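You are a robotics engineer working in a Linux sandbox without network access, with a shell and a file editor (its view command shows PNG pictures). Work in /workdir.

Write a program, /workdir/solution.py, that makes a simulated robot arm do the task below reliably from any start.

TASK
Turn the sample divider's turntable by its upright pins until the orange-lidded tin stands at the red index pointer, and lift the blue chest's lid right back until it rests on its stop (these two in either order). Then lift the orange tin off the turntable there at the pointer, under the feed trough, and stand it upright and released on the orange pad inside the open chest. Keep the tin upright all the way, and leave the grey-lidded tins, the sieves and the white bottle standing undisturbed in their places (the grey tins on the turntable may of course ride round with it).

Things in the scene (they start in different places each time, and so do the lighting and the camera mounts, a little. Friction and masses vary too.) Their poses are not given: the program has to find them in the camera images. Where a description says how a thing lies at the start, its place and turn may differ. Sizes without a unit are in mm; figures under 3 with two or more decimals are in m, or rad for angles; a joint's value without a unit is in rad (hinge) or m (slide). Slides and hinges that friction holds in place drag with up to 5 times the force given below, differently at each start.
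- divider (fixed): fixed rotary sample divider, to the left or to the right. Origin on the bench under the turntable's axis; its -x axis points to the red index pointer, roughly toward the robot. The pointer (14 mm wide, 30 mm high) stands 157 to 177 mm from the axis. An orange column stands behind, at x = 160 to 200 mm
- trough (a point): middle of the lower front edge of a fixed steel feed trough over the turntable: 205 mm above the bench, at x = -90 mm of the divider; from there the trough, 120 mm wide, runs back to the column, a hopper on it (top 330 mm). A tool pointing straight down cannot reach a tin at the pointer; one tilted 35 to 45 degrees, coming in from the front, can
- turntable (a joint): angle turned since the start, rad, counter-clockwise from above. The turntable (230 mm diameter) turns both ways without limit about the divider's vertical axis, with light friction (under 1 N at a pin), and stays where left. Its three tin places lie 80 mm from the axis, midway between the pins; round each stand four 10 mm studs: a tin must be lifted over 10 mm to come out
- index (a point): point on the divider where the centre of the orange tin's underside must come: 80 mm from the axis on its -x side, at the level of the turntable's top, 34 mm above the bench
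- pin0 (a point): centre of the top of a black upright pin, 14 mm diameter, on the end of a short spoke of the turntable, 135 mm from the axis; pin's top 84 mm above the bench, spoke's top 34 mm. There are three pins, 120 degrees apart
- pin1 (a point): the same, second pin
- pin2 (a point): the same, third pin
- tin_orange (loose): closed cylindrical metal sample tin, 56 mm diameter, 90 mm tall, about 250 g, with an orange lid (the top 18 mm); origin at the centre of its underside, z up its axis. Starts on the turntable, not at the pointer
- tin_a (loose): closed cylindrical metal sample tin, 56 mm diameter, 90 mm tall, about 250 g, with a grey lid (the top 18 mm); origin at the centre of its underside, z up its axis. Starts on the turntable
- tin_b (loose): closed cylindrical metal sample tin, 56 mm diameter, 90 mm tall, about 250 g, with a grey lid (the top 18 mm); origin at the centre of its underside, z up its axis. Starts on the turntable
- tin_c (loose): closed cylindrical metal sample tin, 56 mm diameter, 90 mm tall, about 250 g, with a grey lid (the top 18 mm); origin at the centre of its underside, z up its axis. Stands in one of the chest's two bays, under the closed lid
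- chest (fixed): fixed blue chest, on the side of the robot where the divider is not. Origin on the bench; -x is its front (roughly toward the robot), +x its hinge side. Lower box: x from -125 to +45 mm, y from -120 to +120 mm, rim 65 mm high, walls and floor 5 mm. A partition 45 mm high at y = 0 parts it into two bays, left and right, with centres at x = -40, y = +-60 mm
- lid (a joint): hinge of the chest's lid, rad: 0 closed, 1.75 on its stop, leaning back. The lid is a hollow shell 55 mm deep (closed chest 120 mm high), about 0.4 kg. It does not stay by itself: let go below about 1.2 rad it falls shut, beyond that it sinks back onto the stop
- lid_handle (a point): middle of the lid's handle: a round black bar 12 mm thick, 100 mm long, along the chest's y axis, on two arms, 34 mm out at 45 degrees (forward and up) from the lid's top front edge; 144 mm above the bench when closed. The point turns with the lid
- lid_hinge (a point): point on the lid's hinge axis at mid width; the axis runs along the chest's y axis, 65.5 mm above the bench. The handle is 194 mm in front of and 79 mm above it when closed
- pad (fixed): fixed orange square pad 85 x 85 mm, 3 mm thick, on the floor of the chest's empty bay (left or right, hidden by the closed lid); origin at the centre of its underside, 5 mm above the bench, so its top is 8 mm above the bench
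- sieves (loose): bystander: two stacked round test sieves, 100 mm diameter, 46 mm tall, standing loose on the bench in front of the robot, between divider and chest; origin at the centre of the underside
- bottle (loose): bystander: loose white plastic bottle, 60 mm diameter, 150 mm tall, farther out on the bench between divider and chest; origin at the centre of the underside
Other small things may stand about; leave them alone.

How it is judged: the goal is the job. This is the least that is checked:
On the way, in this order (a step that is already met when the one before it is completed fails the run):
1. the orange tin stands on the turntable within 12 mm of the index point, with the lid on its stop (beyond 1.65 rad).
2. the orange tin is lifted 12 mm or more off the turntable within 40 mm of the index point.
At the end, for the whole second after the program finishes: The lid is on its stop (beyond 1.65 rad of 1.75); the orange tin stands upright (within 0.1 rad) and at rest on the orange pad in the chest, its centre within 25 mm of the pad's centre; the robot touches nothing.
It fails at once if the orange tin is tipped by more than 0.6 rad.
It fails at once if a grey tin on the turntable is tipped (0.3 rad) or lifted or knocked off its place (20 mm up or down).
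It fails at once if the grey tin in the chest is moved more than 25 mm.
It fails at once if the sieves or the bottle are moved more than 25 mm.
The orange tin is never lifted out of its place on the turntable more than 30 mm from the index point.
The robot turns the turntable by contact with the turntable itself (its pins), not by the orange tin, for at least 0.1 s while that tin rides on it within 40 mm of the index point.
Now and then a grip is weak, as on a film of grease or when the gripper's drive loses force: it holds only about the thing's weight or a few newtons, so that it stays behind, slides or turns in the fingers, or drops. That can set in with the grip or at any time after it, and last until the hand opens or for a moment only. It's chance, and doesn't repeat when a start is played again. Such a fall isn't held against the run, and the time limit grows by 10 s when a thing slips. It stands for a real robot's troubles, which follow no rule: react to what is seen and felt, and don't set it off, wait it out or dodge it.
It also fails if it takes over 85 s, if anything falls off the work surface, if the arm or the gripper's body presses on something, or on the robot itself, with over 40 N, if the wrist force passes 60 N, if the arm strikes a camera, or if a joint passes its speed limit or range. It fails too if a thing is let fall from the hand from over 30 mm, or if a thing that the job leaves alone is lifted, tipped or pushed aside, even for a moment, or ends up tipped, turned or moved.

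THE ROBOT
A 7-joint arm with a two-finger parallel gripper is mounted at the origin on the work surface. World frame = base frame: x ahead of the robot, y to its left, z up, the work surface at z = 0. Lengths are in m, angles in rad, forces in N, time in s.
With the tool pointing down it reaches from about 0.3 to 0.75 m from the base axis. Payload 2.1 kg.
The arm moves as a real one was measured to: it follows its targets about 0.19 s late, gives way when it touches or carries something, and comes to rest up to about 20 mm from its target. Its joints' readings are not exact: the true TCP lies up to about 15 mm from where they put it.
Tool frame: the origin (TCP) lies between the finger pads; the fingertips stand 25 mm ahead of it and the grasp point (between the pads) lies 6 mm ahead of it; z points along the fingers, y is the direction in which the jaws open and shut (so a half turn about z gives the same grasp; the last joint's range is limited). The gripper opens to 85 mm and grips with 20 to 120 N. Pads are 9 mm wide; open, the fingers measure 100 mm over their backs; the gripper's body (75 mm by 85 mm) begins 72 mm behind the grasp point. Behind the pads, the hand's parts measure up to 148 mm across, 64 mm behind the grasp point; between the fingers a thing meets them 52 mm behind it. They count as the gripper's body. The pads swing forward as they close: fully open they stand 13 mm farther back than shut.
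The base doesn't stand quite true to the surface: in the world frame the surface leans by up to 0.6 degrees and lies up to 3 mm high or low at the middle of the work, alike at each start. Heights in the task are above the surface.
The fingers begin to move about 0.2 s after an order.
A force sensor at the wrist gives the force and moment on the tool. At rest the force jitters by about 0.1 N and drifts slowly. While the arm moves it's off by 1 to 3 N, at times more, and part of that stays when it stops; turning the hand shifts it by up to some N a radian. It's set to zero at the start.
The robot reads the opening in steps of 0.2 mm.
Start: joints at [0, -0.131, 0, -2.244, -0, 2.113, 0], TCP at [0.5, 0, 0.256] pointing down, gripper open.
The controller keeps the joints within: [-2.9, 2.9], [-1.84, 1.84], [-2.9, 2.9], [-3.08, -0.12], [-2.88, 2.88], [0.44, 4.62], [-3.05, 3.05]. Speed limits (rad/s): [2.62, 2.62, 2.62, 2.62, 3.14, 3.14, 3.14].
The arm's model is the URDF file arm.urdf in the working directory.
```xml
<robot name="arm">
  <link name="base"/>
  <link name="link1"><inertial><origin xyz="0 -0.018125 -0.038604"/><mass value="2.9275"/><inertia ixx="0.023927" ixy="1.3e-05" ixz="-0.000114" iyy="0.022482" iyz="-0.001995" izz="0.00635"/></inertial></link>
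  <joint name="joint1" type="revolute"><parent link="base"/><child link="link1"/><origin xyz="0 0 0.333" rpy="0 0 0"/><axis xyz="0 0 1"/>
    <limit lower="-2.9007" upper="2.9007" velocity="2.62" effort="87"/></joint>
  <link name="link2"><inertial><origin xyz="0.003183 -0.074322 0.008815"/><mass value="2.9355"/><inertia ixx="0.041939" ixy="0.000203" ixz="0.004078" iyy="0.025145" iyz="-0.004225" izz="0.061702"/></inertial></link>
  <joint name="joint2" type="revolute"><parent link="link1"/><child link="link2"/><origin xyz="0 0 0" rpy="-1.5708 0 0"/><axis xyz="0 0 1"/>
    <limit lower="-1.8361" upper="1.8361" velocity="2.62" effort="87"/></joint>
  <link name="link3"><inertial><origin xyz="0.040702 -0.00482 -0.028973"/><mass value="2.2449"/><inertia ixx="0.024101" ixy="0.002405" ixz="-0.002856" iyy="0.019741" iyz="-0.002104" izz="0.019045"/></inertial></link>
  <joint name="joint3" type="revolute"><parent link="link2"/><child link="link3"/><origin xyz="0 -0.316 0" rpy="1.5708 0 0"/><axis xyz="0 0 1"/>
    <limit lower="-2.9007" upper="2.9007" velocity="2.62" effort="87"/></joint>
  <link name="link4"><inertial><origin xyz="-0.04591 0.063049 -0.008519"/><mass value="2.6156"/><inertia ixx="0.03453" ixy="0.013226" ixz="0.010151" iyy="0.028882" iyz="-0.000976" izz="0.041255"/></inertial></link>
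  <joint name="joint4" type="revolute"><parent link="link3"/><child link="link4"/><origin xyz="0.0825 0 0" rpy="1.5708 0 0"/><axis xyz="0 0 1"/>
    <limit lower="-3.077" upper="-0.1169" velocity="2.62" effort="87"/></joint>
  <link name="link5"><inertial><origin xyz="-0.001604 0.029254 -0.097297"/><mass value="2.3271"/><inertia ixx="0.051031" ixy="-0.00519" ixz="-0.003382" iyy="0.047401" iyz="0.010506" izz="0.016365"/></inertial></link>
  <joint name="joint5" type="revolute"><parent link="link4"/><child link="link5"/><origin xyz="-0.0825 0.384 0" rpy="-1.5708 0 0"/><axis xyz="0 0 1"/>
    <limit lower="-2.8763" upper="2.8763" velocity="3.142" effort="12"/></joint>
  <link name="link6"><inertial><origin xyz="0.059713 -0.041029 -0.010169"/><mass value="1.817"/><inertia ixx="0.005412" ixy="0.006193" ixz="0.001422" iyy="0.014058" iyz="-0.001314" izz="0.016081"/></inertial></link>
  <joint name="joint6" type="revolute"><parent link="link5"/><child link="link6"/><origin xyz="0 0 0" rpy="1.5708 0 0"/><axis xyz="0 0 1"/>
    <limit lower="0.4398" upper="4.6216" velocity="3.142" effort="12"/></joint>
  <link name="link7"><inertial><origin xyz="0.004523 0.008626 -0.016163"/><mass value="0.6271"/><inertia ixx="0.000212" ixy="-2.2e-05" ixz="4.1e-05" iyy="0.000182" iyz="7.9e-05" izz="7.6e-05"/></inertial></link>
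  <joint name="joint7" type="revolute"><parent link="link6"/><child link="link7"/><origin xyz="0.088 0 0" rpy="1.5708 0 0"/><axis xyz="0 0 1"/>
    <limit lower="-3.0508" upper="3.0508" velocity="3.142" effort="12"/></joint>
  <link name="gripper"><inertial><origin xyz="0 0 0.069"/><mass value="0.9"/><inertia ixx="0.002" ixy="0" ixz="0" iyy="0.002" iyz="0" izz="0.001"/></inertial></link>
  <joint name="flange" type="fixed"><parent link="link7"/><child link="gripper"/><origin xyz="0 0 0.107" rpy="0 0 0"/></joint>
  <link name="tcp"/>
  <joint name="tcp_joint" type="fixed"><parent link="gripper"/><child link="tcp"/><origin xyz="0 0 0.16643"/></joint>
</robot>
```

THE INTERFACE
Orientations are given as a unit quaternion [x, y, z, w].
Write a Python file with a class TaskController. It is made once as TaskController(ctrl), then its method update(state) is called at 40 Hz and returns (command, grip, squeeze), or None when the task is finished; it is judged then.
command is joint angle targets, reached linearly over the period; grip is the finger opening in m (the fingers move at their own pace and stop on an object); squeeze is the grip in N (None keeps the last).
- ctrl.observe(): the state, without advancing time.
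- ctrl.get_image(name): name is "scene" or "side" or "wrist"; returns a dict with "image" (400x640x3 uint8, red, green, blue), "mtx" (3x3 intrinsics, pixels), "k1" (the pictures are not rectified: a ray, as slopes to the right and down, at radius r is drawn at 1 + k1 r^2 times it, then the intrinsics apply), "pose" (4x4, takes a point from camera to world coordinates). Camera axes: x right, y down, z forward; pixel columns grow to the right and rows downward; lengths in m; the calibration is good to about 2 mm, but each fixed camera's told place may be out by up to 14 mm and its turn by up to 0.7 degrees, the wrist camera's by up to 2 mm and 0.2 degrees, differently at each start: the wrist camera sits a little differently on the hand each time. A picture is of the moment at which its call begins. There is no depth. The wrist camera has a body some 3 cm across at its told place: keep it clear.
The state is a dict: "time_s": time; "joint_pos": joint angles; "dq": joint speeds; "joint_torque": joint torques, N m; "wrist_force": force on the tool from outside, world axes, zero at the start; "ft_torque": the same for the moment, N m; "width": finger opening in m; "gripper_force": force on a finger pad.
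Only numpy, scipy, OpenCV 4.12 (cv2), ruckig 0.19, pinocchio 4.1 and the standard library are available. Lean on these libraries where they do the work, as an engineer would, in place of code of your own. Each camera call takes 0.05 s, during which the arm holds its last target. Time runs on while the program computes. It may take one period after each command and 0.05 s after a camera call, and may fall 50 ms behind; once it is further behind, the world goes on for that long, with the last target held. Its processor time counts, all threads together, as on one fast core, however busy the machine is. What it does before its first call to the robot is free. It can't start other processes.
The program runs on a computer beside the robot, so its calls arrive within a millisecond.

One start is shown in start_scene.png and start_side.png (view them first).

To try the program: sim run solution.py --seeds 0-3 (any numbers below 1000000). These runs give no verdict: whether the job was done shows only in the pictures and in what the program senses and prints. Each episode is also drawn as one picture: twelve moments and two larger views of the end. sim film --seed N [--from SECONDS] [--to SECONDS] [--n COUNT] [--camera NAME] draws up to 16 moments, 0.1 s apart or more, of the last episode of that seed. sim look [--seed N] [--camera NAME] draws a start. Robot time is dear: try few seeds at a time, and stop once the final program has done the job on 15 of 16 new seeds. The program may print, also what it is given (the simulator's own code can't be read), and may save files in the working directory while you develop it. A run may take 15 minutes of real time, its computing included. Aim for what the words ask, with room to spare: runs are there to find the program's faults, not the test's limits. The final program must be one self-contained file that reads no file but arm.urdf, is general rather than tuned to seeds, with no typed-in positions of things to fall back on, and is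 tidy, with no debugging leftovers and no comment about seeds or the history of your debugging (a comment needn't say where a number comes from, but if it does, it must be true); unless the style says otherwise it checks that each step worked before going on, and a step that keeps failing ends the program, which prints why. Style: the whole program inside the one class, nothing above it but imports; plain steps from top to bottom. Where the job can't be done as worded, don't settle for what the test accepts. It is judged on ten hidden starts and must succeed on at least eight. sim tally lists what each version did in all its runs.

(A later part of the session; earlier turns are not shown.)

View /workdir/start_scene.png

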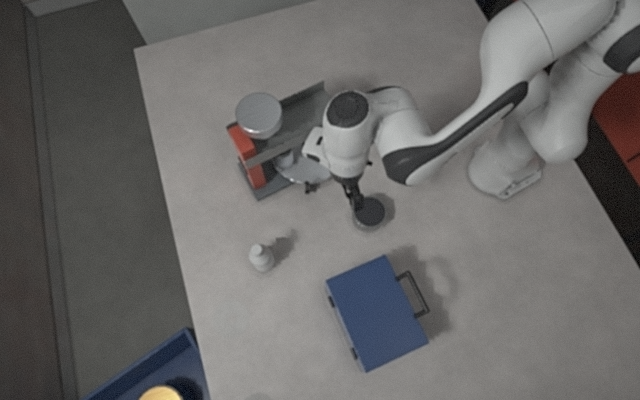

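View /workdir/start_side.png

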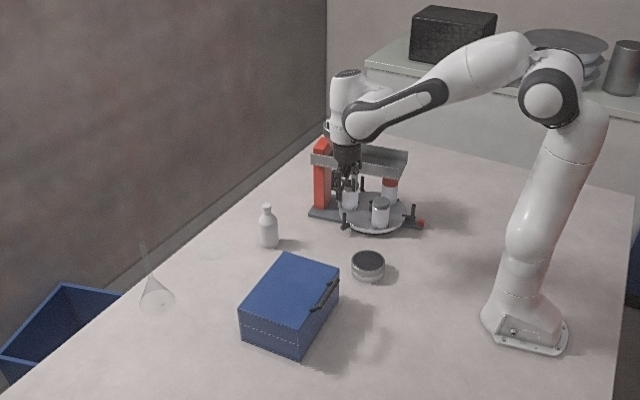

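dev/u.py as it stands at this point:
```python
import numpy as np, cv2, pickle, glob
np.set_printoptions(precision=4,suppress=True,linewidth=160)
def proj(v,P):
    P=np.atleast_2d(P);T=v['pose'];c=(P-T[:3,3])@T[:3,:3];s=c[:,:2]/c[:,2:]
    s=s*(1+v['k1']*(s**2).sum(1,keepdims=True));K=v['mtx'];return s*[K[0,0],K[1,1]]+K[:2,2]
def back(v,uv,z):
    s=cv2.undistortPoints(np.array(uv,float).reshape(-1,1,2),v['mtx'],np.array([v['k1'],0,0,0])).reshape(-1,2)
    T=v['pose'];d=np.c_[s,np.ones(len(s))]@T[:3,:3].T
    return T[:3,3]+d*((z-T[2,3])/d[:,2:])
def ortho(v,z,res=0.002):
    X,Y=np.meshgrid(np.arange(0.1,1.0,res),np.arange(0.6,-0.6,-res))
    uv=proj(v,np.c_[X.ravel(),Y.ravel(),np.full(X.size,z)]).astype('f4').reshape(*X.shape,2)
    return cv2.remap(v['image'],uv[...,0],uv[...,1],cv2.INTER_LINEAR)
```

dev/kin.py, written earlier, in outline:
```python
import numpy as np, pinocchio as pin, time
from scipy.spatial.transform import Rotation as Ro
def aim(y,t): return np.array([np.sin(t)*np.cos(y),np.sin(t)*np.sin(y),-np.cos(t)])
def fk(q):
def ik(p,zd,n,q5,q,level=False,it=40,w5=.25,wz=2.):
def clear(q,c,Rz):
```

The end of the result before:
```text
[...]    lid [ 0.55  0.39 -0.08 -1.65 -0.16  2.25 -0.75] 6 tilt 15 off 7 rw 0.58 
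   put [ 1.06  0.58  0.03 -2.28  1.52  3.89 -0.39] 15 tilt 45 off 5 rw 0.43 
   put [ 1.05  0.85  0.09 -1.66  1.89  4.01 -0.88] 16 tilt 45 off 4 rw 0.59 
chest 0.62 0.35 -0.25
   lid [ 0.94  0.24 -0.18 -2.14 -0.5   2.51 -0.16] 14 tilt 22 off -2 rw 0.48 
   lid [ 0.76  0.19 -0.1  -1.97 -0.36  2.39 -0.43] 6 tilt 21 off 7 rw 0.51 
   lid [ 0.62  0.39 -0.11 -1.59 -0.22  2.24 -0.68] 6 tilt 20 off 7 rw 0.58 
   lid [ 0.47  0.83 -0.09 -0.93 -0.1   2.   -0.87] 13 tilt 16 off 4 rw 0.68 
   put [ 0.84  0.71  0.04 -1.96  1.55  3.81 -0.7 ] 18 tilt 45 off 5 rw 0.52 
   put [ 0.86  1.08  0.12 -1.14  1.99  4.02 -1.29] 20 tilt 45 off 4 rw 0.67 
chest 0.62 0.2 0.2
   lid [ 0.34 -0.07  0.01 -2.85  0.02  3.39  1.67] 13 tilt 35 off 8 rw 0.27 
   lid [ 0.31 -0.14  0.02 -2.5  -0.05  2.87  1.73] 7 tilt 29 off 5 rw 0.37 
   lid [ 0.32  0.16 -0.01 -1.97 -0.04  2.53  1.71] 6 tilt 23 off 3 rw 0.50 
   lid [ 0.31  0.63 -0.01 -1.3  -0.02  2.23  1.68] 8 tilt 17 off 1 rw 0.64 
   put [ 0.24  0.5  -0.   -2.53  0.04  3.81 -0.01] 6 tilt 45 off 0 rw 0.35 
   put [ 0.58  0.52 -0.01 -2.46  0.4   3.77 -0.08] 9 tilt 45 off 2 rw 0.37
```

```bash
cd /workdir; cat > dev/survey.py <<'E'
import numpy as np, pinocchio as pin, cv2, pickle, time
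from collections import deque
from scipy.interpolate import CubicSpline
class TaskController:
    DT=0.025
    UP=np.array([0,0,1.])
    LOW=np.array([-2.9,-1.84,-2.9,-3.08,-2.88,.44,-3.05]);HIGH=np.array([2.9,1.84,2.9,-.12,2.88,4.62,3.05])
    def __init__(s,ctrl):
        s.model=pin.buildModelFromUrdf('arm.urdf');s.data=s.model.createData();s.tcp=s.model.getFrameId('tcp')
        s.ctrl=ctrl;s.state=ctrl.observe();s.ref=s.state['joint_pos'].copy();s.bias=np.array([0,-.131,0,-2.244,0,2.113,0])-s.ref
        s.past=deque([s.ref.copy()]*8,maxlen=8);s.grip=.085;s.steps=s.job();s.log=[];s.views={}
    def update(s,st):
        s.state=st
        try: next(s.steps)
        except StopIteration:
            pickle.dump((s.views,s.log),open('/workdir/dev/s_%d.pkl'%time.time_ns(),'wb'));return None
        s.bias+=1.5*s.DT*np.clip(s.past[0]-st['joint_pos'],-.02,.02);s.past.append(s.ref.copy())
        s.log.append(dict(st,ref=s.ref.copy(),bias=s.bias.copy()))
        return s.ref+s.bias,s.grip,None
    def aim(s,y,t): return np.array([np.sin(t)*np.cos(y),np.sin(t)*np.sin(y),-np.cos(t)])
    def ik(s,p,zd,n,q5,q,level=False,w5=1.,wz=2.):
        q=q.copy();Wz=np.array([wz,wz,200 if level else wz]);W=np.array([0,0,1,0,w5,0,0]);post=np.array([0,0,0,0,q5,0,0])
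        for i in range(60):
            J=pin.computeFrameJacobian(s.model,s.data,q,s.tcp,pin.LOCAL_WORLD_ALIGNED);M=pin.updateFramePlacement(s.model,s.data,s.tcp)
            y,z=M.rotation[:,1],M.rotation[:,2]
            over=np.clip(q,s.LOW+.18,s.HIGH-.18)-q;wl=8.*(over!=0)
            A=np.vstack([J[:3]*1000,200*np.cross(y,n)@J[3:],-Wz[:,None]*(pin.skew(z)@J[3:]),np.diag(W),np.diag(wl),np.eye(7)*.5])
            b=np.r_[(p-.006*z-M.translation)*1000,-200*y@n,Wz*(zd-z),W*(post-q),wl*over,np.zeros(7)]
            dq=np.linalg.solve(A.T@A,A.T@b);q+=dq*min(1,.25/abs(dq).max())
            if abs(dq).max()<2e-4:break
        return q
    def go(s,q,name):
        q0=s.ref.copy();T=max(.8,abs(q-q0).max()*1.875/1.3);n=int(T/s.DT)
        for i in range(1,n+1):
            u=i/n;s.ref=q0+(q-q0)*u**3*(10-15*u+6*u*u);yield
        for i in range(36): yield
        s.views[name]=dict(s.ctrl.get_image('wrist'),q=s.state['joint_pos'])
    def back(s,v,uv,z):
        r=cv2.undistortPoints(np.array(uv,float).reshape(-1,1,2),v['mtx'],np.array([v['k1'],0,0,0])).reshape(-1,2)
        T=v['pose'];d=np.c_[r,np.ones(len(r))]@T[:3,:3].T
        return T[:3,3]+d*((z-T[2,3])/d[:,2:])
    def job(s):
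        s.views['start']=s.ctrl.get_image('wrist');A=np.array;Y=A([0,1.,0])
        yield from s.go(s.ik(A([.47,0,.47]),s.aim(0,.15),Y,0,s.ref),'over')
        for n in('scene','side'): s.views[n]=s.ctrl.get_image(n)
        v=s.views['over'];h=cv2.cvtColor(v['image'],cv2.COLOR_RGB2HSV)
        bl=(h[...,0]>100)&(h[...,0]<125)&(h[...,1]>80)&(h[...,2]>40);bl[330:]=0
        ch=np.median(s.back(v,np.argwhere(bl)[:,::-1],.11),0)
        rd=((h[...,0]<10)|(h[...,0]>170))&(h[...,1]>100)&(h[...,2]>50)
        n,l,stt,c=cv2.connectedComponentsWithStats(rd.astype('u1'));P=s.back(v,c[1:][stt[1:,4]>20],.025);P=P[P[:,1]*ch[1]<0];pt=P[P[:,0].argmin()]
        print(ch,pt);s.views['ch']=ch;s.views['pt']=pt;sg=np.sign(pt[1])
        b=np.arctan2(ch[1],ch[0])
        yield from s.go(s.ik(A([ch[0]-.02,ch[1],.30]),s.aim(b,.15),Y,0,s.ref),'chest')
        yield from s.go(s.ik(A([.45,0,.40]),s.aim(0,.25),Y,0,s.ref),'mid')
        q=s.ik(A([pt[0]+.0,pt[1],.33]),s.aim(0,.3),s.UP,1.4*sg,s.ref+A([0,0,0,0,1.4*sg,.5,-1.4*sg]),w5=2)
        yield from s.go(q,'div')
        yield from s.go(s.ik(A([pt[0]-.0,pt[1],.22]),s.aim(0,.45),s.UP,1.4*sg,s.ref,w5=2),'div2')
        yield from s.go(s.ik(A([pt[0]+.01,pt[1],.135]),s.aim(0,.45),s.UP,1.4*sg,s.ref,w5=2),'pin')
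        yield from s.go(s.ik(A([pt[0]+.0,pt[1],.16]),s.aim(0,.785),s.UP,1.*sg,s.ref,True,w5=.25),'pick')
E
sim run dev/survey.py --seeds 0-3; ls pics dev
```

```text
seed 0: stopped at 10.73 s: the arm or the gripper's body pressed on something with over 40 N (gripper body on divider_c8) (10.73 s)
  peaks (forces smoothed over 0.04 s; joint_speed as a share of its limit): {'wrist_N': 46.24, 'joint_speed': 0.42}
  printed:
    [ 0.53723926 -0.14166953  0.11      ] [0.72723349 0.17886849 0.025     ]
seed 1: ran (22.62 s)
  peaks (forces smoothed over 0.04 s; joint_speed as a share of its limit): {'wrist_N': 3.04, 'joint_speed': 0.62}
  printed:
    [0.94638396 0.16515025 0.11      ] [ 0.41172105 -0.22317057  0.025     ]
seed 2: stopped at 3.35 s: the program stopped with an error, or used up its computing time (3.35 s)
  peaks (forces smoothed over 0.04 s; joint_speed as a share of its limit): {'wrist_N': 0.63, 'joint_speed': 0.42}
  printed:
    Traceback (most recent call last):
      File "/workdir/dev/survey.py", line 14, in update
        try: next(s.steps)
             ~~~~^^^^^^^^^
      File "/workdir/dev/survey.py", line 50, in job
        n,l,stt,c=cv2.connectedComponentsWithStats(rd.astype('u1'));P=s.back(v,c[1:][stt[1:,4]>20],.025);P=P[P[:,1]*ch[1]<0];pt=P[P[:,0].argmin()]
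                                                                                                                                  ~~~~~~~~~~~~~^^
    ValueError: attempt to get argmin of an empty sequence
seed 3: ran (19.75 s)
  peaks (forces smoothed over 0.04 s; joint_speed as a share of its limit): {'wrist_N': 3.63, 'joint_speed': 0.51}
  printed:
    [0.61765783 0.13228388 0.11      ] [ 0.36194129 -0.26549688  0.025     ]
seed 0 drawn, picture: /workdir/pics/film_16_0.png
seed 1 drawn, picture: /workdir/pics/film_16_1.png
seed 2 drawn, picture: /workdir/pics/film_16_2.png
seed 3 drawn, picture: /workdir/pics/film_16_3.png
4 run
dev:
g_1799216676530930143.pkl
g_1799216678148822081.pkl
g_1799216782066666754.pkl
g_1799216782075772068.pkl
g_1799216782261371951.pkl
g_1799216782486722802.pkl
g_1799216785862593689.pkl
g_1799216786741491842.pkl
g_1799216787688234104.pkl
g_1799216787703954554.pkl
g_1799216790637855440.pkl
g_1799216791778416017.pkl
grab.py
kin.py
m.png
m2.png
s_1799217185808418579.pkl
s_1799217188513454049.pkl
survey.py
u.py

pics:
film_16_0.png
film_16_1.png
film_16_2.png
film_16_3.png
look_1.png
look_2.png
look_3.png
look_4.png
look_5.png
look_6.png
look_7.png
```

```bash
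cd /workdir/dev; python3 -c "
from u import *
import kin
np.set_printoptions(precision=4,suppress=True,linewidth=160)
rows=[]
for f in sorted(glob.glob('s_*')):
    V,L=pickle.load(open(f,'rb'))
    ims=[V[n]['image'] for n in ('over','chest','div','div2','pin','pick')]
    rows+= [np.hstack(ims[:3]),np.hstack(ims[3:])]
    for n in ('over','chest','div','div2','pin','pick'):
        p,R=kin.fk(V[n]['q']);T=V[n]['pose'];print(n,V[n]['q'],(T[:3,3]-p)@R)
cv2.imwrite('m.png',np.vstack(rows)[...,::-1])
for i in range(0,len(L),6):
    l=L[i];print('%.2f'%l['time_s'],((kin.fk(l['joint_pos'])[0]-kin.fk(L[max(0,i-8)]['ref'])[0])*1000).round(1),(l['bias']*1000).round(0),l['wrist_force'].round(1),abs(l['dq']).max().round(2))
"
```

View /workdir/dev/m.png

```text
over [-0.     -0.3972 -0.     -1.9832 -0.      1.7382  1.5781] [-0.0687 -0.0096 -0.1522]
chest [ 0.2219  0.077  -0.0019 -1.9031  0.      2.137   1.7918] [-0.0687 -0.0096 -0.1522]
div [ 1.0536 -1.6927 -0.8846 -2.3902 -1.3072  1.237   0.7148] [-0.0687 -0.0096 -0.1522]
div2 [ 0.7188 -1.6666 -1.2049 -2.6151 -1.4103  1.623   0.3154] [-0.0687 -0.0096 -0.1522]
pin [ 0.7617 -1.6549 -1.4359 -2.5458 -1.4924  1.6991 -0.0473] [-0.0687 -0.0096 -0.1522]
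pick [-0.7984 -0.2529 -0.0209 -2.7873  1.471   2.5529 -2.1921] [-0.0687 -0.0096 -0.1522]
over [-0.     -0.3972  0.     -1.9831  0.      1.7381 -1.5783] [-0.0687 -0.0096 -0.1522]
chest [ 0.1767  1.2304  0.     -0.2552 -0.      2.1025 -1.4246] [-0.0687 -0.0096 -0.1522]
div [ 1.2418 -1.6939 -0.8993 -2.3366 -1.3494  1.2184 -2.418 ] [-0.0687 -0.0097 -0.1522]
div2 [ 0.9229 -1.6646 -1.211  -2.5618 -1.4488  1.5981 -2.7608] [-0.0687 -0.0097 -0.1522]
pin [ 0.8984 -1.3515 -1.4691 -2.5492 -1.4769  1.9678 -2.8157] [-0.0687 -0.0096 -0.1522]
pick [-0.4307 -0.1778 -0.1308 -2.647  -2.7017  3.0341 -0.4267] [-0.0687 -0.0096 -0.1522]
0.00 [-0.  0. -0.] [-0. -8. -0. -1. -0.  0.  0.] [0. 0. 0.] 0.0
0.20 [ 0. -0.  0.] [-0. -8. -0. -1. -0.  0.  0.] [-0.  -0.1 -0.1] 0.0
0.35 [-0.  -0.  -0.4] [-0. -8. -0. -1. -0.  0. -0.] [-0.   0.1  0.1] 0.0
0.50 [-0.2 -0.  -3.1] [ 0. -9. -0. -1. -0. -0. -2.] [-0.1  0.4  0. ] 0.23
0.65 [ 2.2  0.  -6.8] [  0. -11.  -0.   0.  -0.  -3.  -3.] [ 0.1  0.2 -1.2] 0.5
0.80 [ 5.6 -0.  -8.8] [  0. -14.  -0.   2.  -0.  -8.  -5.] [ 0.1 -0.3 -0.5] 0.76
0.95 [ 6.1  0.  -7.6] [  0. -19.  -0.   2.  -0. -12.  -6.] [ 0.6  0.4 -0.5] 0.99
1.10 [ 5.4  0.  -4.4] [  0. -22.  -0.   2.  -0. -17.  -8.] [-0.6  0.5 -0.3] 1.18
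1.25 [ 3.6 -0.  -1.3] [  0. -24.  -0.   2.  -0. -20. -11.] [0.6 0.8 0.1] 1.28
1.40 [1.5 0.  0.5] [  0. -25.  -0.   2.  -0. -22. -13.] [ 1.3  1.4 -0.3] 1.3
1.55 [-0.2 -0.   1.3] [  0. -24.  -0.   3.  -0. -23. -16.] [0.3 1.7 0.5] 1.23
1.70 [-1.4  0.   1.5] [  0. -22.  -0.   4.  -0. -24. -18.] [-0.5  0.8  0. ] 1.08
1.85 [-2.1  0.   1.5] [  0. -20.  -0.   5.  -0. -24. -21.] [0.6 2.  2.2] 0.86
2.00 [-2.3  0.   1.4] [  0. -18.  -0.   6.  -0. -24. -23.] [0.1 1.8 0.2] 0.6
2.15 [-2.1  0.   1.2] [  0. -16.  -0.   8.  -0. -25. -24.] [0.1 2.4 0.2] 0.35
2.30 [-1.7 -0.   0.8] [  0. -14.  -0.   9.  -0. -25. -24.] [0.4 2.  0.4] 0.14
2.45 [-1.4 -0.   0.3] [  0. -12.  -0.  11.  -0. -26. -23.] [0.1 1.8 0.1] 0.03
2.60 [-1.5 -0.   0.2] [  0. -11.  -0.  12.  -0. -26. -21.] [ 0.1  1.9 -0.1] 0.0
2.75 [-1.6  0.   0.2] [  0.  -9.  -0.  14.  -0. -27. -20.] [0.2 1.8 0. ] 0.0
2.90 [-1.6  0.   0.2] [  0.  -8.  -0.  15.  -0. -27. -18.] [ 0.1  1.9 -0.1] 0.0
3.05 [-1.6  0.   0.1] [  0.  -6.  -0.  16.  -0. -28. -16.] [0.1 1.9 0. ] 0.0
3.20 [-1.6  0.   0.1] [  0.  -5.  -0.  18.  -0. -28. -15.] [0.2 2.  0. ] 0.0
3.50 [-1.6 -0.   0.2] [  0.  -3.  -0.  19.  -0. -28. -13.] [ 0.1  2.  -0. ] 0.0
3.65 [-2.1 -0.1  0.4] [  0.  -2.  -0.  21.  -0. -29. -11.] [-0.1  1.9 -0.5] 0.03
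3.80 [-5.1 -1.1  0.9] [  0.   1.  -0.  23.  -0. -29.  -9.] [-0.   1.8 -0.1] 0.17
3.95 [-11.1  -2.7   1.6] [  1.   5.  -0.  26.  -0. -27.  -7.] [-1.7  1.2 -1.5] 0.39
4.10 [-16.1  -3.5   2.8] [  3.  10.  -0.  31.  -0. -22.  -3.] [-1.3  1.7  0.2] 0.61
4.25 [-17.5  -3.5   4. ] [  4.  14.  -0.  35.  -0. -19.   2.] [-0.7  0.3  0.1] 0.84
4.40 [-17.7  -2.9   4.5] [  5.  19.  -0.  40.  -0. -18.   6.] [-0.8  2.1  2.7] 1.04
4.55 [-17.6  -2.1   3.6] [  6.  23.  -0.  44.  -0. -19.  11.] [1.9 1.5 2.4] 1.18
4.70 [-17.   -1.4   0.8] [  6.  28.  -0.  49.  -0. -20.  14.] [ 1.6  0.1 -0.1] 1.25
4.85 [-15.8  -0.8  -3.6] [  6.  32.  -0.  53.  -0. -21.  16.] [1.3 2.1 1.1] 1.24
5.00 [-14.2  -0.   -8.8] [  5.  37.  -0.  58.  -0. -22.  18.] [-0.3  1.   1.4] 1.16
5.15 [-12.1   0.7 -13.7] [  5.  41.  -0.  62.  -0. -22.  18.] [0.6 1.3 0.5] 1.05
5.30 [ -9.8   1.1 -17.5] [  4.  46.  -0.  67.  -0. -20.  19.] [-0.1  1.3  0.3] 0.89
5.45 [ -7.6   1.1 -19.8] [  4.  50.  -0.  71.  -0. -17.  19.] [ 0.4  1.9 -0.6] 0.7
5.60 [ -5.7   0.6 -20.6] [  3.  52.  -1.  76.  -1. -14.  19.] [-0.3  2.4 -0.5] 0.49
5.75 [ -3.9   0.1 -19. ] [  3.  49.  -1.  78.  -1. -10.  20.] [-0.3  2.4 -0.3] 0.29
5.90 [ -2.4  -0.2 -13.8] [ 3. 45. -1. 74. -1. -6. 20.] [-0.8  1.9  0.1] 0.13
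6.05 [-1.6 -0.  -7.4] [ 3. 40. -1. 70. -1. -2. 20.] [-0.2  1.3  1. ] 0.06
6.20 [-0.9  0.1 -3.9] [ 3. 36. -1. 65. -1.  3. 20.] [-0.7  1.9  0.6] 0.03
6.35 [-0.   0.3 -2.4] [ 3. 31. -1. 61. -1.  6. 20.] [-0.7  1.6  0.1] 0.03
6.50 [ 0.8  0.4 -1.1] [ 3. 27. -1. 56. -1.  8. 20.] [-0.4  1.5  0.2] 0.02
6.65 [1.3 0.5 0.2] [ 3. 22. -1. 52. -1.  9. 20.] [-0.4  1.6  0.4] 0.02
6.85 [1.8 0.6 1.7] [ 3. 18. -1. 47. -1. 10. 20.] [-0.4  1.8  0.3] 0.01
7.00 [2.2 0.8 2.4] [ 3. 13. -1. 43. -1. 10. 20.] [-0.4  1.7  0.3] 0.01
7.15 [2.9 2.  3.2] [ 3.  9. -1. 38. -1. 10. 20.] [-0.6  2.3  0.1] 0.04
7.30 [4.7 4.4 6. ] [ 2.  4. -1. 34. -1. 10. 19.] [-0.6  1.1 -0.3] 0.15
7.45 [7.8 5.6 8. ] [ 1. -0. -1. 29. -1.  9. 18.] [-0.1  2.   0.8] 0.36
7.60 [12.6  5.2 10. ] [ 0. -5. -1. 25. -2.  8. 15.] [-0.4  1.9 -0.3] 0.59
7.75 [19.2  4.7 13.2] [-0. -9. -1. 20. -2.  5. 11.] [-0.6  0.6  1.2] 0.81
7.90 [26.5  4.6 17.6] [ -1. -14.  -1.  16.  -2.   2.   7.] [-0.1  1.8  0.1] 0.96
8.05 [34.8  4.5 34.8] [ -1. -18.  -1.  11.  -2.  -2.   2.] [-0.4  3.1 -1.5] 1.06
8.20 [41.9  3.9 69.6] [ -1. -23.  -1.   7.  -2.  -3.  -2.] [ 0.7  3.5 -0.4] 1.2
8.35 [ 45.8   3.1 111. ] [ -0. -27.  -1.   2.  -2.  -2.  -6.] [-0.8  1.9  1.7] 1.25
8.50 [ 47.4   2.6 144.7] [ -0. -32.  -1.  -2.  -2.   2.  -9.] [-0.3  1.5  1.6] 1.22
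8.65 [ 48.1   2.4 160. ] [ -0. -36.  -1.  -7.  -2.   7. -12.] [-1.4  1.9  2.6] 1.28
8.80 [ 47.5   2.4 150. ] [ -1. -41.  -1. -11.  -2.  11. -14.] [-0.3  0.8  2.5] 1.42
8.95 [ 41.9   2.2 110.8] [ -2. -45.  -0. -16.  -2.  16. -15.] [-1.5  1.7  1.8] 1.57
9.10 [25.2  1.9 46.6] [ -3. -50.   0. -20.  -2.  19. -16.] [-0.5  0.6 -2.5] 1.4
9.25 [11.1  1.8 10.6] [ -4. -54.   1. -25.  -2.  22. -17.] [ 0.4  1.9 -1.4] 0.72
9.40 [4.6 1.7 7.9] [ -6. -58.   2. -29.  -2.  23. -17.] [-0.7  1.9 -0.8] 0.4
9.55 [-0.5  1.5 11.2] [ -7. -56.   2. -33.  -2.  24. -18.] [-0.2  2.2  0.7] 0.24
9.70 [-4.6  1.3 10.3] [ -8. -52.   3. -33.  -2.  26. -18.] [-0.1  1.7  0.7] 0.09
9.85 [-5.7  1.   7.3] [-10. -47.   4. -30.  -2.  26. -19.] [-0.   1.7  0.4] 0.04
10.00 [-5.9  0.6  6. ] [-11. -43.   4. -27.  -2.  26. -19.] [-0.   1.8  0.1] 0.01
10.15 [-5.7  0.3  5.9] [-11. -38.   5. -23.  -2.  25. -19.] [-0.   1.7  0.4] 0.01
10.30 [-5.3  0.2  5.5] [-12. -34.   6. -19.  -2.  25. -19.] [0.2 1.5 0.3] 0.01
10.45 [-4.8  0.   4.6] [-13. -29.   6. -16.  -2.  24. -19.] [0.1 1.8 0.6] 0.02
10.65 [-4.1 -0.1  3.3] [-13. -25.   7. -12.  -2.  23. -19.] [0.1 1.7 0.2] 0.02
10.80 [-3.8 -0.   2.6] [-14. -20.   7.  -8.  -2.  21. -19.] [-0.1  1.9  0.1] 0.06
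10.95 [ 0.1 -1.6 -0.6] [-13. -17.   7.  -5.  -3.  18. -17.] [0.6 2.3 0.3] 0.22
11.10 [ 9.5 -3.4 -4.8] [ -8. -18.   3.  -2.  -3.  14. -15.] [ 0.5  1.8 -0.3] 0.54
11.25 [14.4 -2.4 -5.4] [ -4. -22.  -1.  -2.  -3.   9. -13.] [1.8 3.2 0.3] 0.84
11.40 [13.8 -1.3  0.6] [  1. -27.  -5.  -6.  -2.   5. -14.] [ 1.1  3.2 -1.4] 1.07
11.55 [ 7.1 -3.4  7.8] [  5. -31. -10. -10.  -2.   2. -15.] [-1.7  2.6  2.9] 1.22
11.70 [-1.7 -9.6 11. ] [ 10. -36. -14. -15.  -3.   2. -14.] [-3.4  2.7  0.2] 1.27
11.85 [ -6.2 -16.4   8.1] [ 14. -40. -17. -19.  -5.   2. -11.] [-4.   1.2  3. ] 1.22
12.00 [ -3.2 -16.1  -1.1] [ 19. -45. -15. -24.  -8.   1.  -7.] [-0.2 -1.1 -0.5] 1.1
12.15 [  4.1  -4.9 -10.9] [ 22. -49. -11. -28. -10.  -3.  -5.] [-0.3  1.3 -1.8] 0.93
12.30 [  9.7  10.6 -15.5] [ 20. -50.  -6. -30. -11.  -6.  -7.] [ 0.7  2.2 -0.9] 0.6
12.45 [ 10.4  20.  -15.2] [ 16. -48.  -2. -30. -12.  -9. -11.] [-0.2  2.9 -0.7] 0.24
12.60 [  8.   19.8 -13.5] [ 11. -44.   3. -28. -12. -11. -16.] [-1.3  2.6 -0.1] 0.1
12.75 [  5.9  15.6 -11.4] [  7. -39.   7. -26. -13. -12. -17.] [-1.6  1.7  0.3] 0.06
12.90 [ 3.8 11.8 -8.3] [  2. -35.  11. -24. -13. -14. -18.] [-0.6  2.3  0. ] 0.04
13.05 [ 2.4  9.2 -6.2] [ -1. -30.  13. -22. -14. -14. -17.] [-1.5  2.3  0.2] 0.03
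13.20 [ 1.7  7.4 -5.1] [ -3. -26.  14. -20. -14. -15. -17.] [-1.4  2.1  0.1] 0.01
13.35 [ 1.3  6.1 -4.4] [ -5. -21.  15. -18. -13. -15. -16.] [-1.1  2.3 -0.2] 0.01
13.55 [ 0.7  4.7 -3.7] [ -6. -17.  16. -16. -13. -15. -16.] [-1.2  2.4  0.1] 0.01
13.70 [-0.   3.3 -2.3] [ -7. -12.  16. -14. -12. -15. -15.] [-1.3  2.3  0.3] 0.18
13.85 [-1.1  1.3  3.1] [-11.  -8.  13. -14. -11. -10. -14.] [-0.9  2.8  0.4] 0.58
14.00 [ 2.4 -0.6  4.4] [-15.  -4.   9. -18. -11.  -6. -14.] [-0.8  1.6  0.3] 0.91
14.15 [ 0.3 -4.  -0.9] [-20.  -2.   7. -23. -10.  -1. -15.] [-0.   1.7 -1. ] 0.67
14.30 [-6.5 -5.1 -4.9] [-22.  -0.   7. -26. -11.   3. -16.] [-2.   1.6 -1.6] 0.31
14.45 [-9.5 -2.3 -4.8] [-19.   2.   8. -25. -11.   8. -15.] [-2.6  2.4 -0.5] 0.06
14.60 [-8.   0.5 -4.2] [-15.   4.   8. -21. -11.  12. -14.] [-1.5  2.4 -0.4] 0.04
14.75 [-6.6  1.3 -3.5] [-12.   5.   8. -18. -11.  14. -12.] [-1.4  1.9 -0.3] 0.03
14.90 [-5.5  1.7 -2.9] [ -8.   6.   9. -14. -11.  16. -11.] [-1.6  2.  -0.3] 0.02
15.05 [-4.8  2.  -2.5] [ -5.   7.   9. -10. -10.  17.  -9.] [-1.7  2.1 -0.2] 0.01
15.25 [-4.   2.4 -2.1] [ -3.   7.   9.  -6. -10.  17.  -8.] [-1.7  2.  -0.3] 0.01
15.40 [-3.3  2.5 -1.5] [-0.  8.  9. -3. -9. 17. -7.] [-1.6  1.8 -0.1] 0.06
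15.55 [-0.9  3.7  3.3] [ 2. 10.  8.  1. -9. 17. -6.] [-2.6  2.   1.2] 0.44
15.70 [3.7 7.7 6. ] [ 2. 14.  6.  3. -7. 18. -7.] [-2.1  1.4 -0.4] 0.75
15.85 [ 7.6 10.9  4.1] [-1. 19.  5.  4. -5. 22. -9.] [-1.4  2.2 -0.5] 0.7
16.00 [6.6 7.4 0.9] [ -6.  23.   5.   3.  -2.  26. -11.] [-0.9  1.1 -1.1] 0.45
16.15 [ 3.1 -1.3 -0.1] [ -9.  27.   5.   1.   0.  29. -13.] [-1.9  1.8  0.1] 0.22
16.30 [ 1.6 -5.8 -0.4] [-11.  25.   5.  -0.   2.  29. -14.] [-1.7  2.3 -0.1] 0.07
16.45 [ 1.3 -6.3 -0.5] [-12.  21.   6.  -2.   4.  28. -16.] [-1.5  2.  -0.1] 0.0
16.60 [ 1.3 -6.3 -0.5] [-14.  16.   6.  -4.   6.  27. -17.] [-1.6  2.  -0.2] 0.0
16.75 [ 1.3 -6.3 -0.5] [-15.  12.   6.  -6.   9.  26. -18.] [-1.7  2.1 -0. ] 0.0
16.95 [ 1.3 -6.  -0.5] [-16.   7.   7.  -8.  11.  25. -19.] [-1.8  1.9  0. ] 0.02
17.10 [ 1.2 -5.4 -0.5] [-18.   3.   7.  -9.  12.  24. -20.] [-1.7  2.1 -0.2] 0.01
17.25 [ 1.3 -4.4 -0.8] [-19.  -2.   7. -11.  13.  22. -21.] [-1.6  2.2 -0.4] 0.03
17.40 [ 1.3 -1.8 -2.4] [-21.  -6.   9. -13.  14.  21. -20.] [-1.5  1.9 -1.1] 0.07
17.55 [ 0.8  1.4 -2.5] [-23.  -7.  11. -15.  12.  20. -15.] [-1.2  3.  -1.7] 0.17
17.70 [ 1.4  1.8 -0.7] [-24.  -4.  12. -17.   7.  20. -11.] [-0.9  3.4 -1.3] 0.41
17.85 [2.1 1.5 0.7] [-24.   1.  14. -19.   4.  21.  -6.] [-0.5  2.2 -0.6] 0.6
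18.00 [2.  1.5 1.9] [-24.   5.  15. -21.   2.  23.  -2.] [-1.6  2.1 -0.6] 0.77
18.15 [1.3 1.9 3.2] [-25.  10.  16. -21.   1.  24.   3.] [-1.   2.7 -1. ] 0.93
18.30 [0.1 3.  4.2] [-25.  14.  17. -21.  -0.  25.   7.] [-0.8  3.  -0.7] 1.08
18.45 [-1.1  4.7  4.2] [-26.  19.  18. -19.  -1.  26.  12.] [-1.7  2.7 -0.1] 1.2
18.60 [-2.2  6.7  3.1] [-26.  23.  19. -16.  -2.  25.  16.] [-1.9  2.3 -0.4] 1.3
18.75 [-2.7  8.2  0.4] [-26.  28.  19. -12.  -3.  24.  21.] [-1.5  2.3  0.6] 1.36
18.90 [-2.6  8.7 -3.5] [-25.  32.  19.  -7.  -3.  22.  25.] [-1.   2.   0.1] 1.37
19.05 [-2.4  7.8 -8. ] [-24.  36.  18.  -3.  -4.  20.  28.] [-1.2  2.9 -1.3] 1.33
19.20 [ -2.4   6.  -12.2] [-23.  36.  17.   1.  -4.  18.  29.] [-1.5  2.1 -1.3] 1.23
19.35 [ -2.5   3.8 -14.6] [-22.  33.  16.   4.  -5.  17.  28.] [-1.2  2.5 -2. ] 1.09
19.50 [ -2.6   2.  -14.8] [-21.  29.  15.   6.  -5.  16.  27.] [-0.7  3.1 -1.2] 0.92
19.65 [ -2.4   0.6 -13.7] [-20.  24.  15.   6.  -6.  16.  26.] [-2.2  2.1 -1. ] 0.75
19.80 [ -2.1  -0.3 -12.1] [-20.  20.  15.   6.  -7.  16.  26.] [ 0.2  1.4 -1.2] 0.58
19.95 [ -1.8  -0.7 -10.9] [-20.  15.  15.   4.  -9.  16.  26.] [-1.2  2.5 -1.3] 0.42
20.10 [ -1.5  -0.9 -10.1] [-20.  11.  15.   3. -11.  16.  27.] [-1.6  3.  -1.6] 0.26
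20.25 [-1.2 -0.9 -9.4] [-19.   6.  15.   1. -12.  16.  29.] [-0.9  2.8 -1. ] 0.13
20.40 [-1.1 -0.8 -8.6] [-19.   2.  16.  -1. -14.  16.  30.] [-1.2  2.4 -1. ] 0.04
20.55 [-1.1 -0.6 -8.3] [-19.  -3.  16.  -2. -16.  16.  31.] [-1.   2.4 -0.8] 0.01
20.70 [-1.1 -0.5 -8.3] [-19.  -7.  16.  -4. -17.  15.  31.] [-0.9  2.5 -0.5] 0.01
20.85 [-1.  -0.4 -8.3] [-18. -12.  16.  -6. -18.  15.  32.] [-1.1  2.3 -0.7] 0.01
21.00 [-1.  -0.3 -8.3] [-18. -16.  16.  -8. -19.  14.  32.] [-1.   2.4 -0.6] 0.01
21.15 [-0.9 -0.3 -8.3] [-18. -21.  16. -10. -19.  14.  32.] [-1.   2.4 -0.9] 0.01
```

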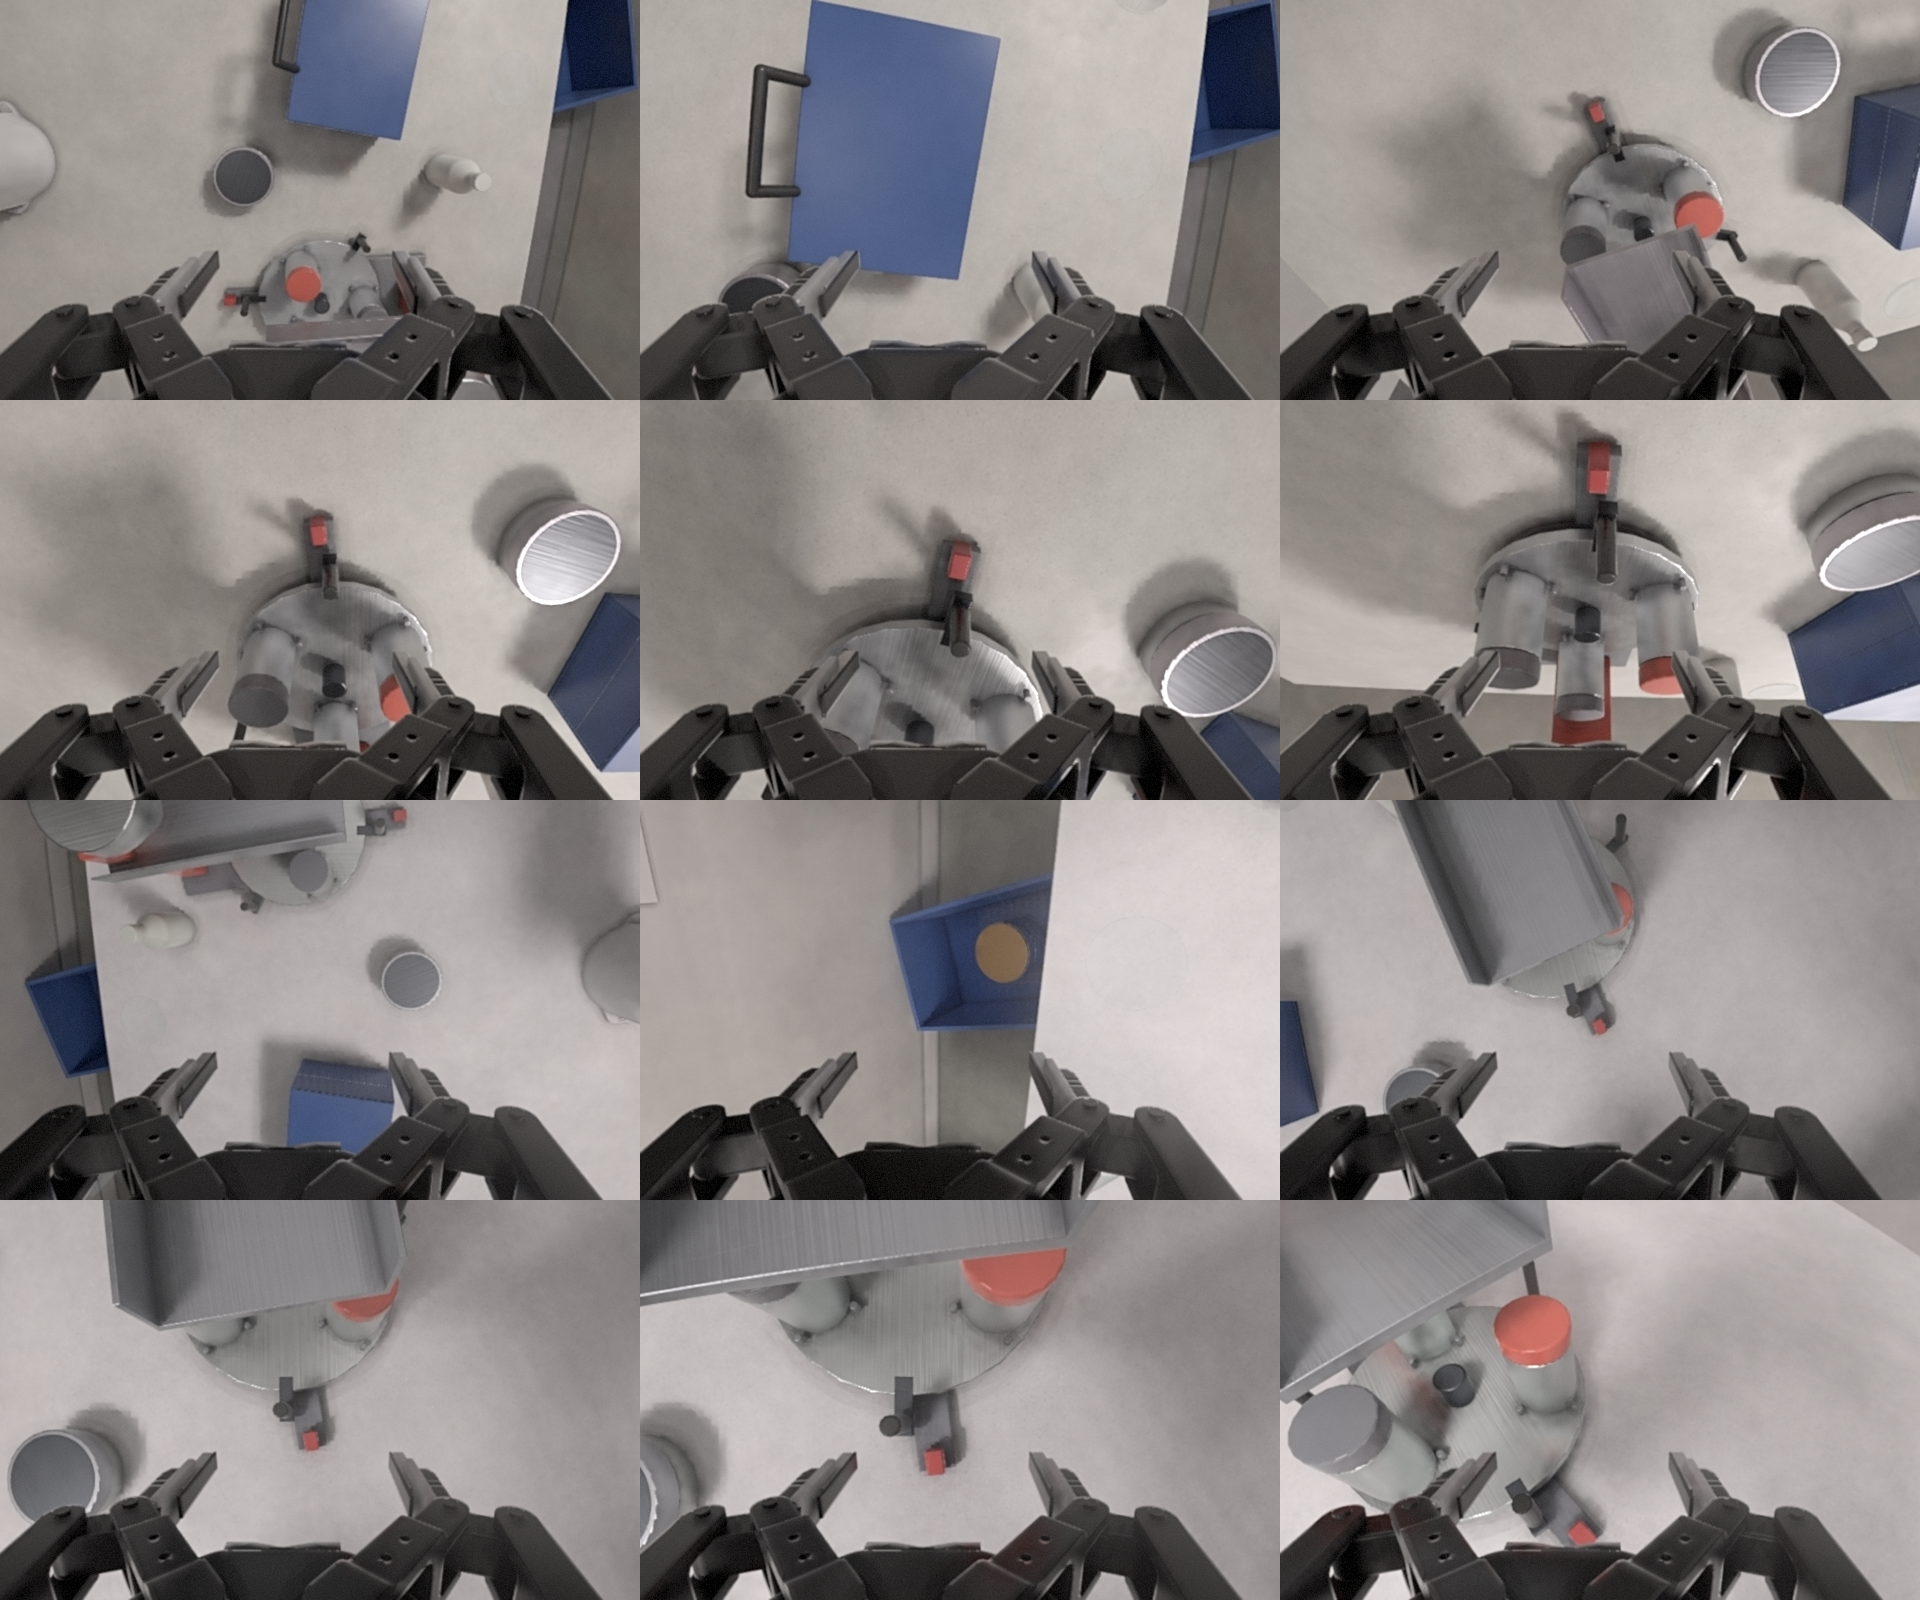

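```bash
cd /workdir/dev; cat > idn.py <<'E'
from u import *
import kin, pinocchio as pin
from scipy.ndimage import gaussian_filter1d as G
np.set_printoptions(precision=4,suppress=True,linewidth=160)
D=[]
for f in sorted(glob.glob('s_*')):
    V,L=pickle.load(open(f,'rb'))
    t=np.array([l['time_s'] for l in L]);q=np.array([l['joint_pos'] for l in L]);dq=np.array([l['dq'] for l in L]);c=np.array([l['ref']+l['bias'] for l in L])
    ddq=np.gradient(G(dq,1.5,axis=0),t,axis=0)
    g=np.array([pin.computeGeneralizedGravity(kin.m,kin.d,x).copy() for x in q])
    Ma=np.array([pin.rnea(kin.m,kin.d,x,v,a).copy() for x,v,a in zip(q,dq,ddq)])-g
    D.append((t,q,dq,ddq,c,g,Ma))
for j in range(7):
    best=[]
    for dl in np.arange(0,.2,.0125):
        A=[];b=[]
        for t,q,dq,ddq,c,g,Ma in D:
            e=np.interp(t-dl,t+.025,c[:,j])-q[:,j];k=(abs(dq[:,j])>.02)&(q[:,3]<-1.2)&(q[:,1]>-1.5)
            A.append(np.c_[dq[:,j],ddq[:,j],Ma[:,j],np.sign(dq[:,j]),g[:,j],np.ones(len(t))][k]);b.append(e[k])
        A=np.vstack(A);b=np.hstack(b);x=np.linalg.lstsq(A,b,rcond=None)[0];best.append((np.std(A@x-b),dl,x))
    r=min(best,key=lambda r:r[0]);print(j,'rms %.4f delay %.3f'%r[:2],'dq,ddq,Ma,sign,g,1',r[2],' | d0: %.4f'%best[0][0],best[0][2])
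E
python3 idn.py
```

```text
0 rms 0.0064 delay 0.188 dq,ddq,Ma,sign,g,1 [ 0.0136 -0.0018  0.0051  0.0062  0.     -0.0017]  | d0: 0.0098 [ 0.1957  0.0179  0.0011  0.0076  0.     -0.0016]
1 rms 0.0098 delay 0.188 dq,ddq,Ma,sign,g,1 [ 0.0696 -0.002   0.0029 -0.0046  0.0008  0.0006]  | d0: 0.0175 [ 0.2272  0.0262  0.001   0.0062  0.0006 -0.002 ]
2 rms 0.0023 delay 0.175 dq,ddq,Ma,sign,g,1 [ 0.0074  0.0031  0.0052  0.0077 -0.0002  0.0072]  | d0: 0.0065 [ 0.1664  0.0204  0.0058  0.012  -0.      0.0082]
3 rms 0.0252 delay 0.188 dq,ddq,Ma,sign,g,1 [ 0.1397  0.0075  0.0125 -0.0099 -0.0004 -0.0017]  | d0: 0.0292 [ 0.289   0.0364  0.0006 -0.0028 -0.0003 -0.0039]
4 rms 0.0032 delay 0.188 dq,ddq,Ma,sign,g,1 [-0.0193 -0.0026 -0.0219  0.0142  0.0023  0.0017]  | d0: 0.0038 [0.1658 0.0101 0.0082 0.0166 0.003  0.0011]
5 rms 0.0141 delay 0.125 dq,ddq,Ma,sign,g,1 [ 0.0351  0.0013 -0.042   0.0223  0.0008 -0.0045]  | d0: 0.0153 [ 0.1486  0.0126 -0.04    0.0239  0.0003 -0.0034]
6 rms 0.0073 delay 0.138 dq,ddq,Ma,sign,g,1 [ 0.0403  0.0018 -1.4212  0.0179  0.1103  0.0064]  | d0: 0.0087 [ 0.1731  0.0153 -0.8535  0.02    0.1306  0.0068]
```

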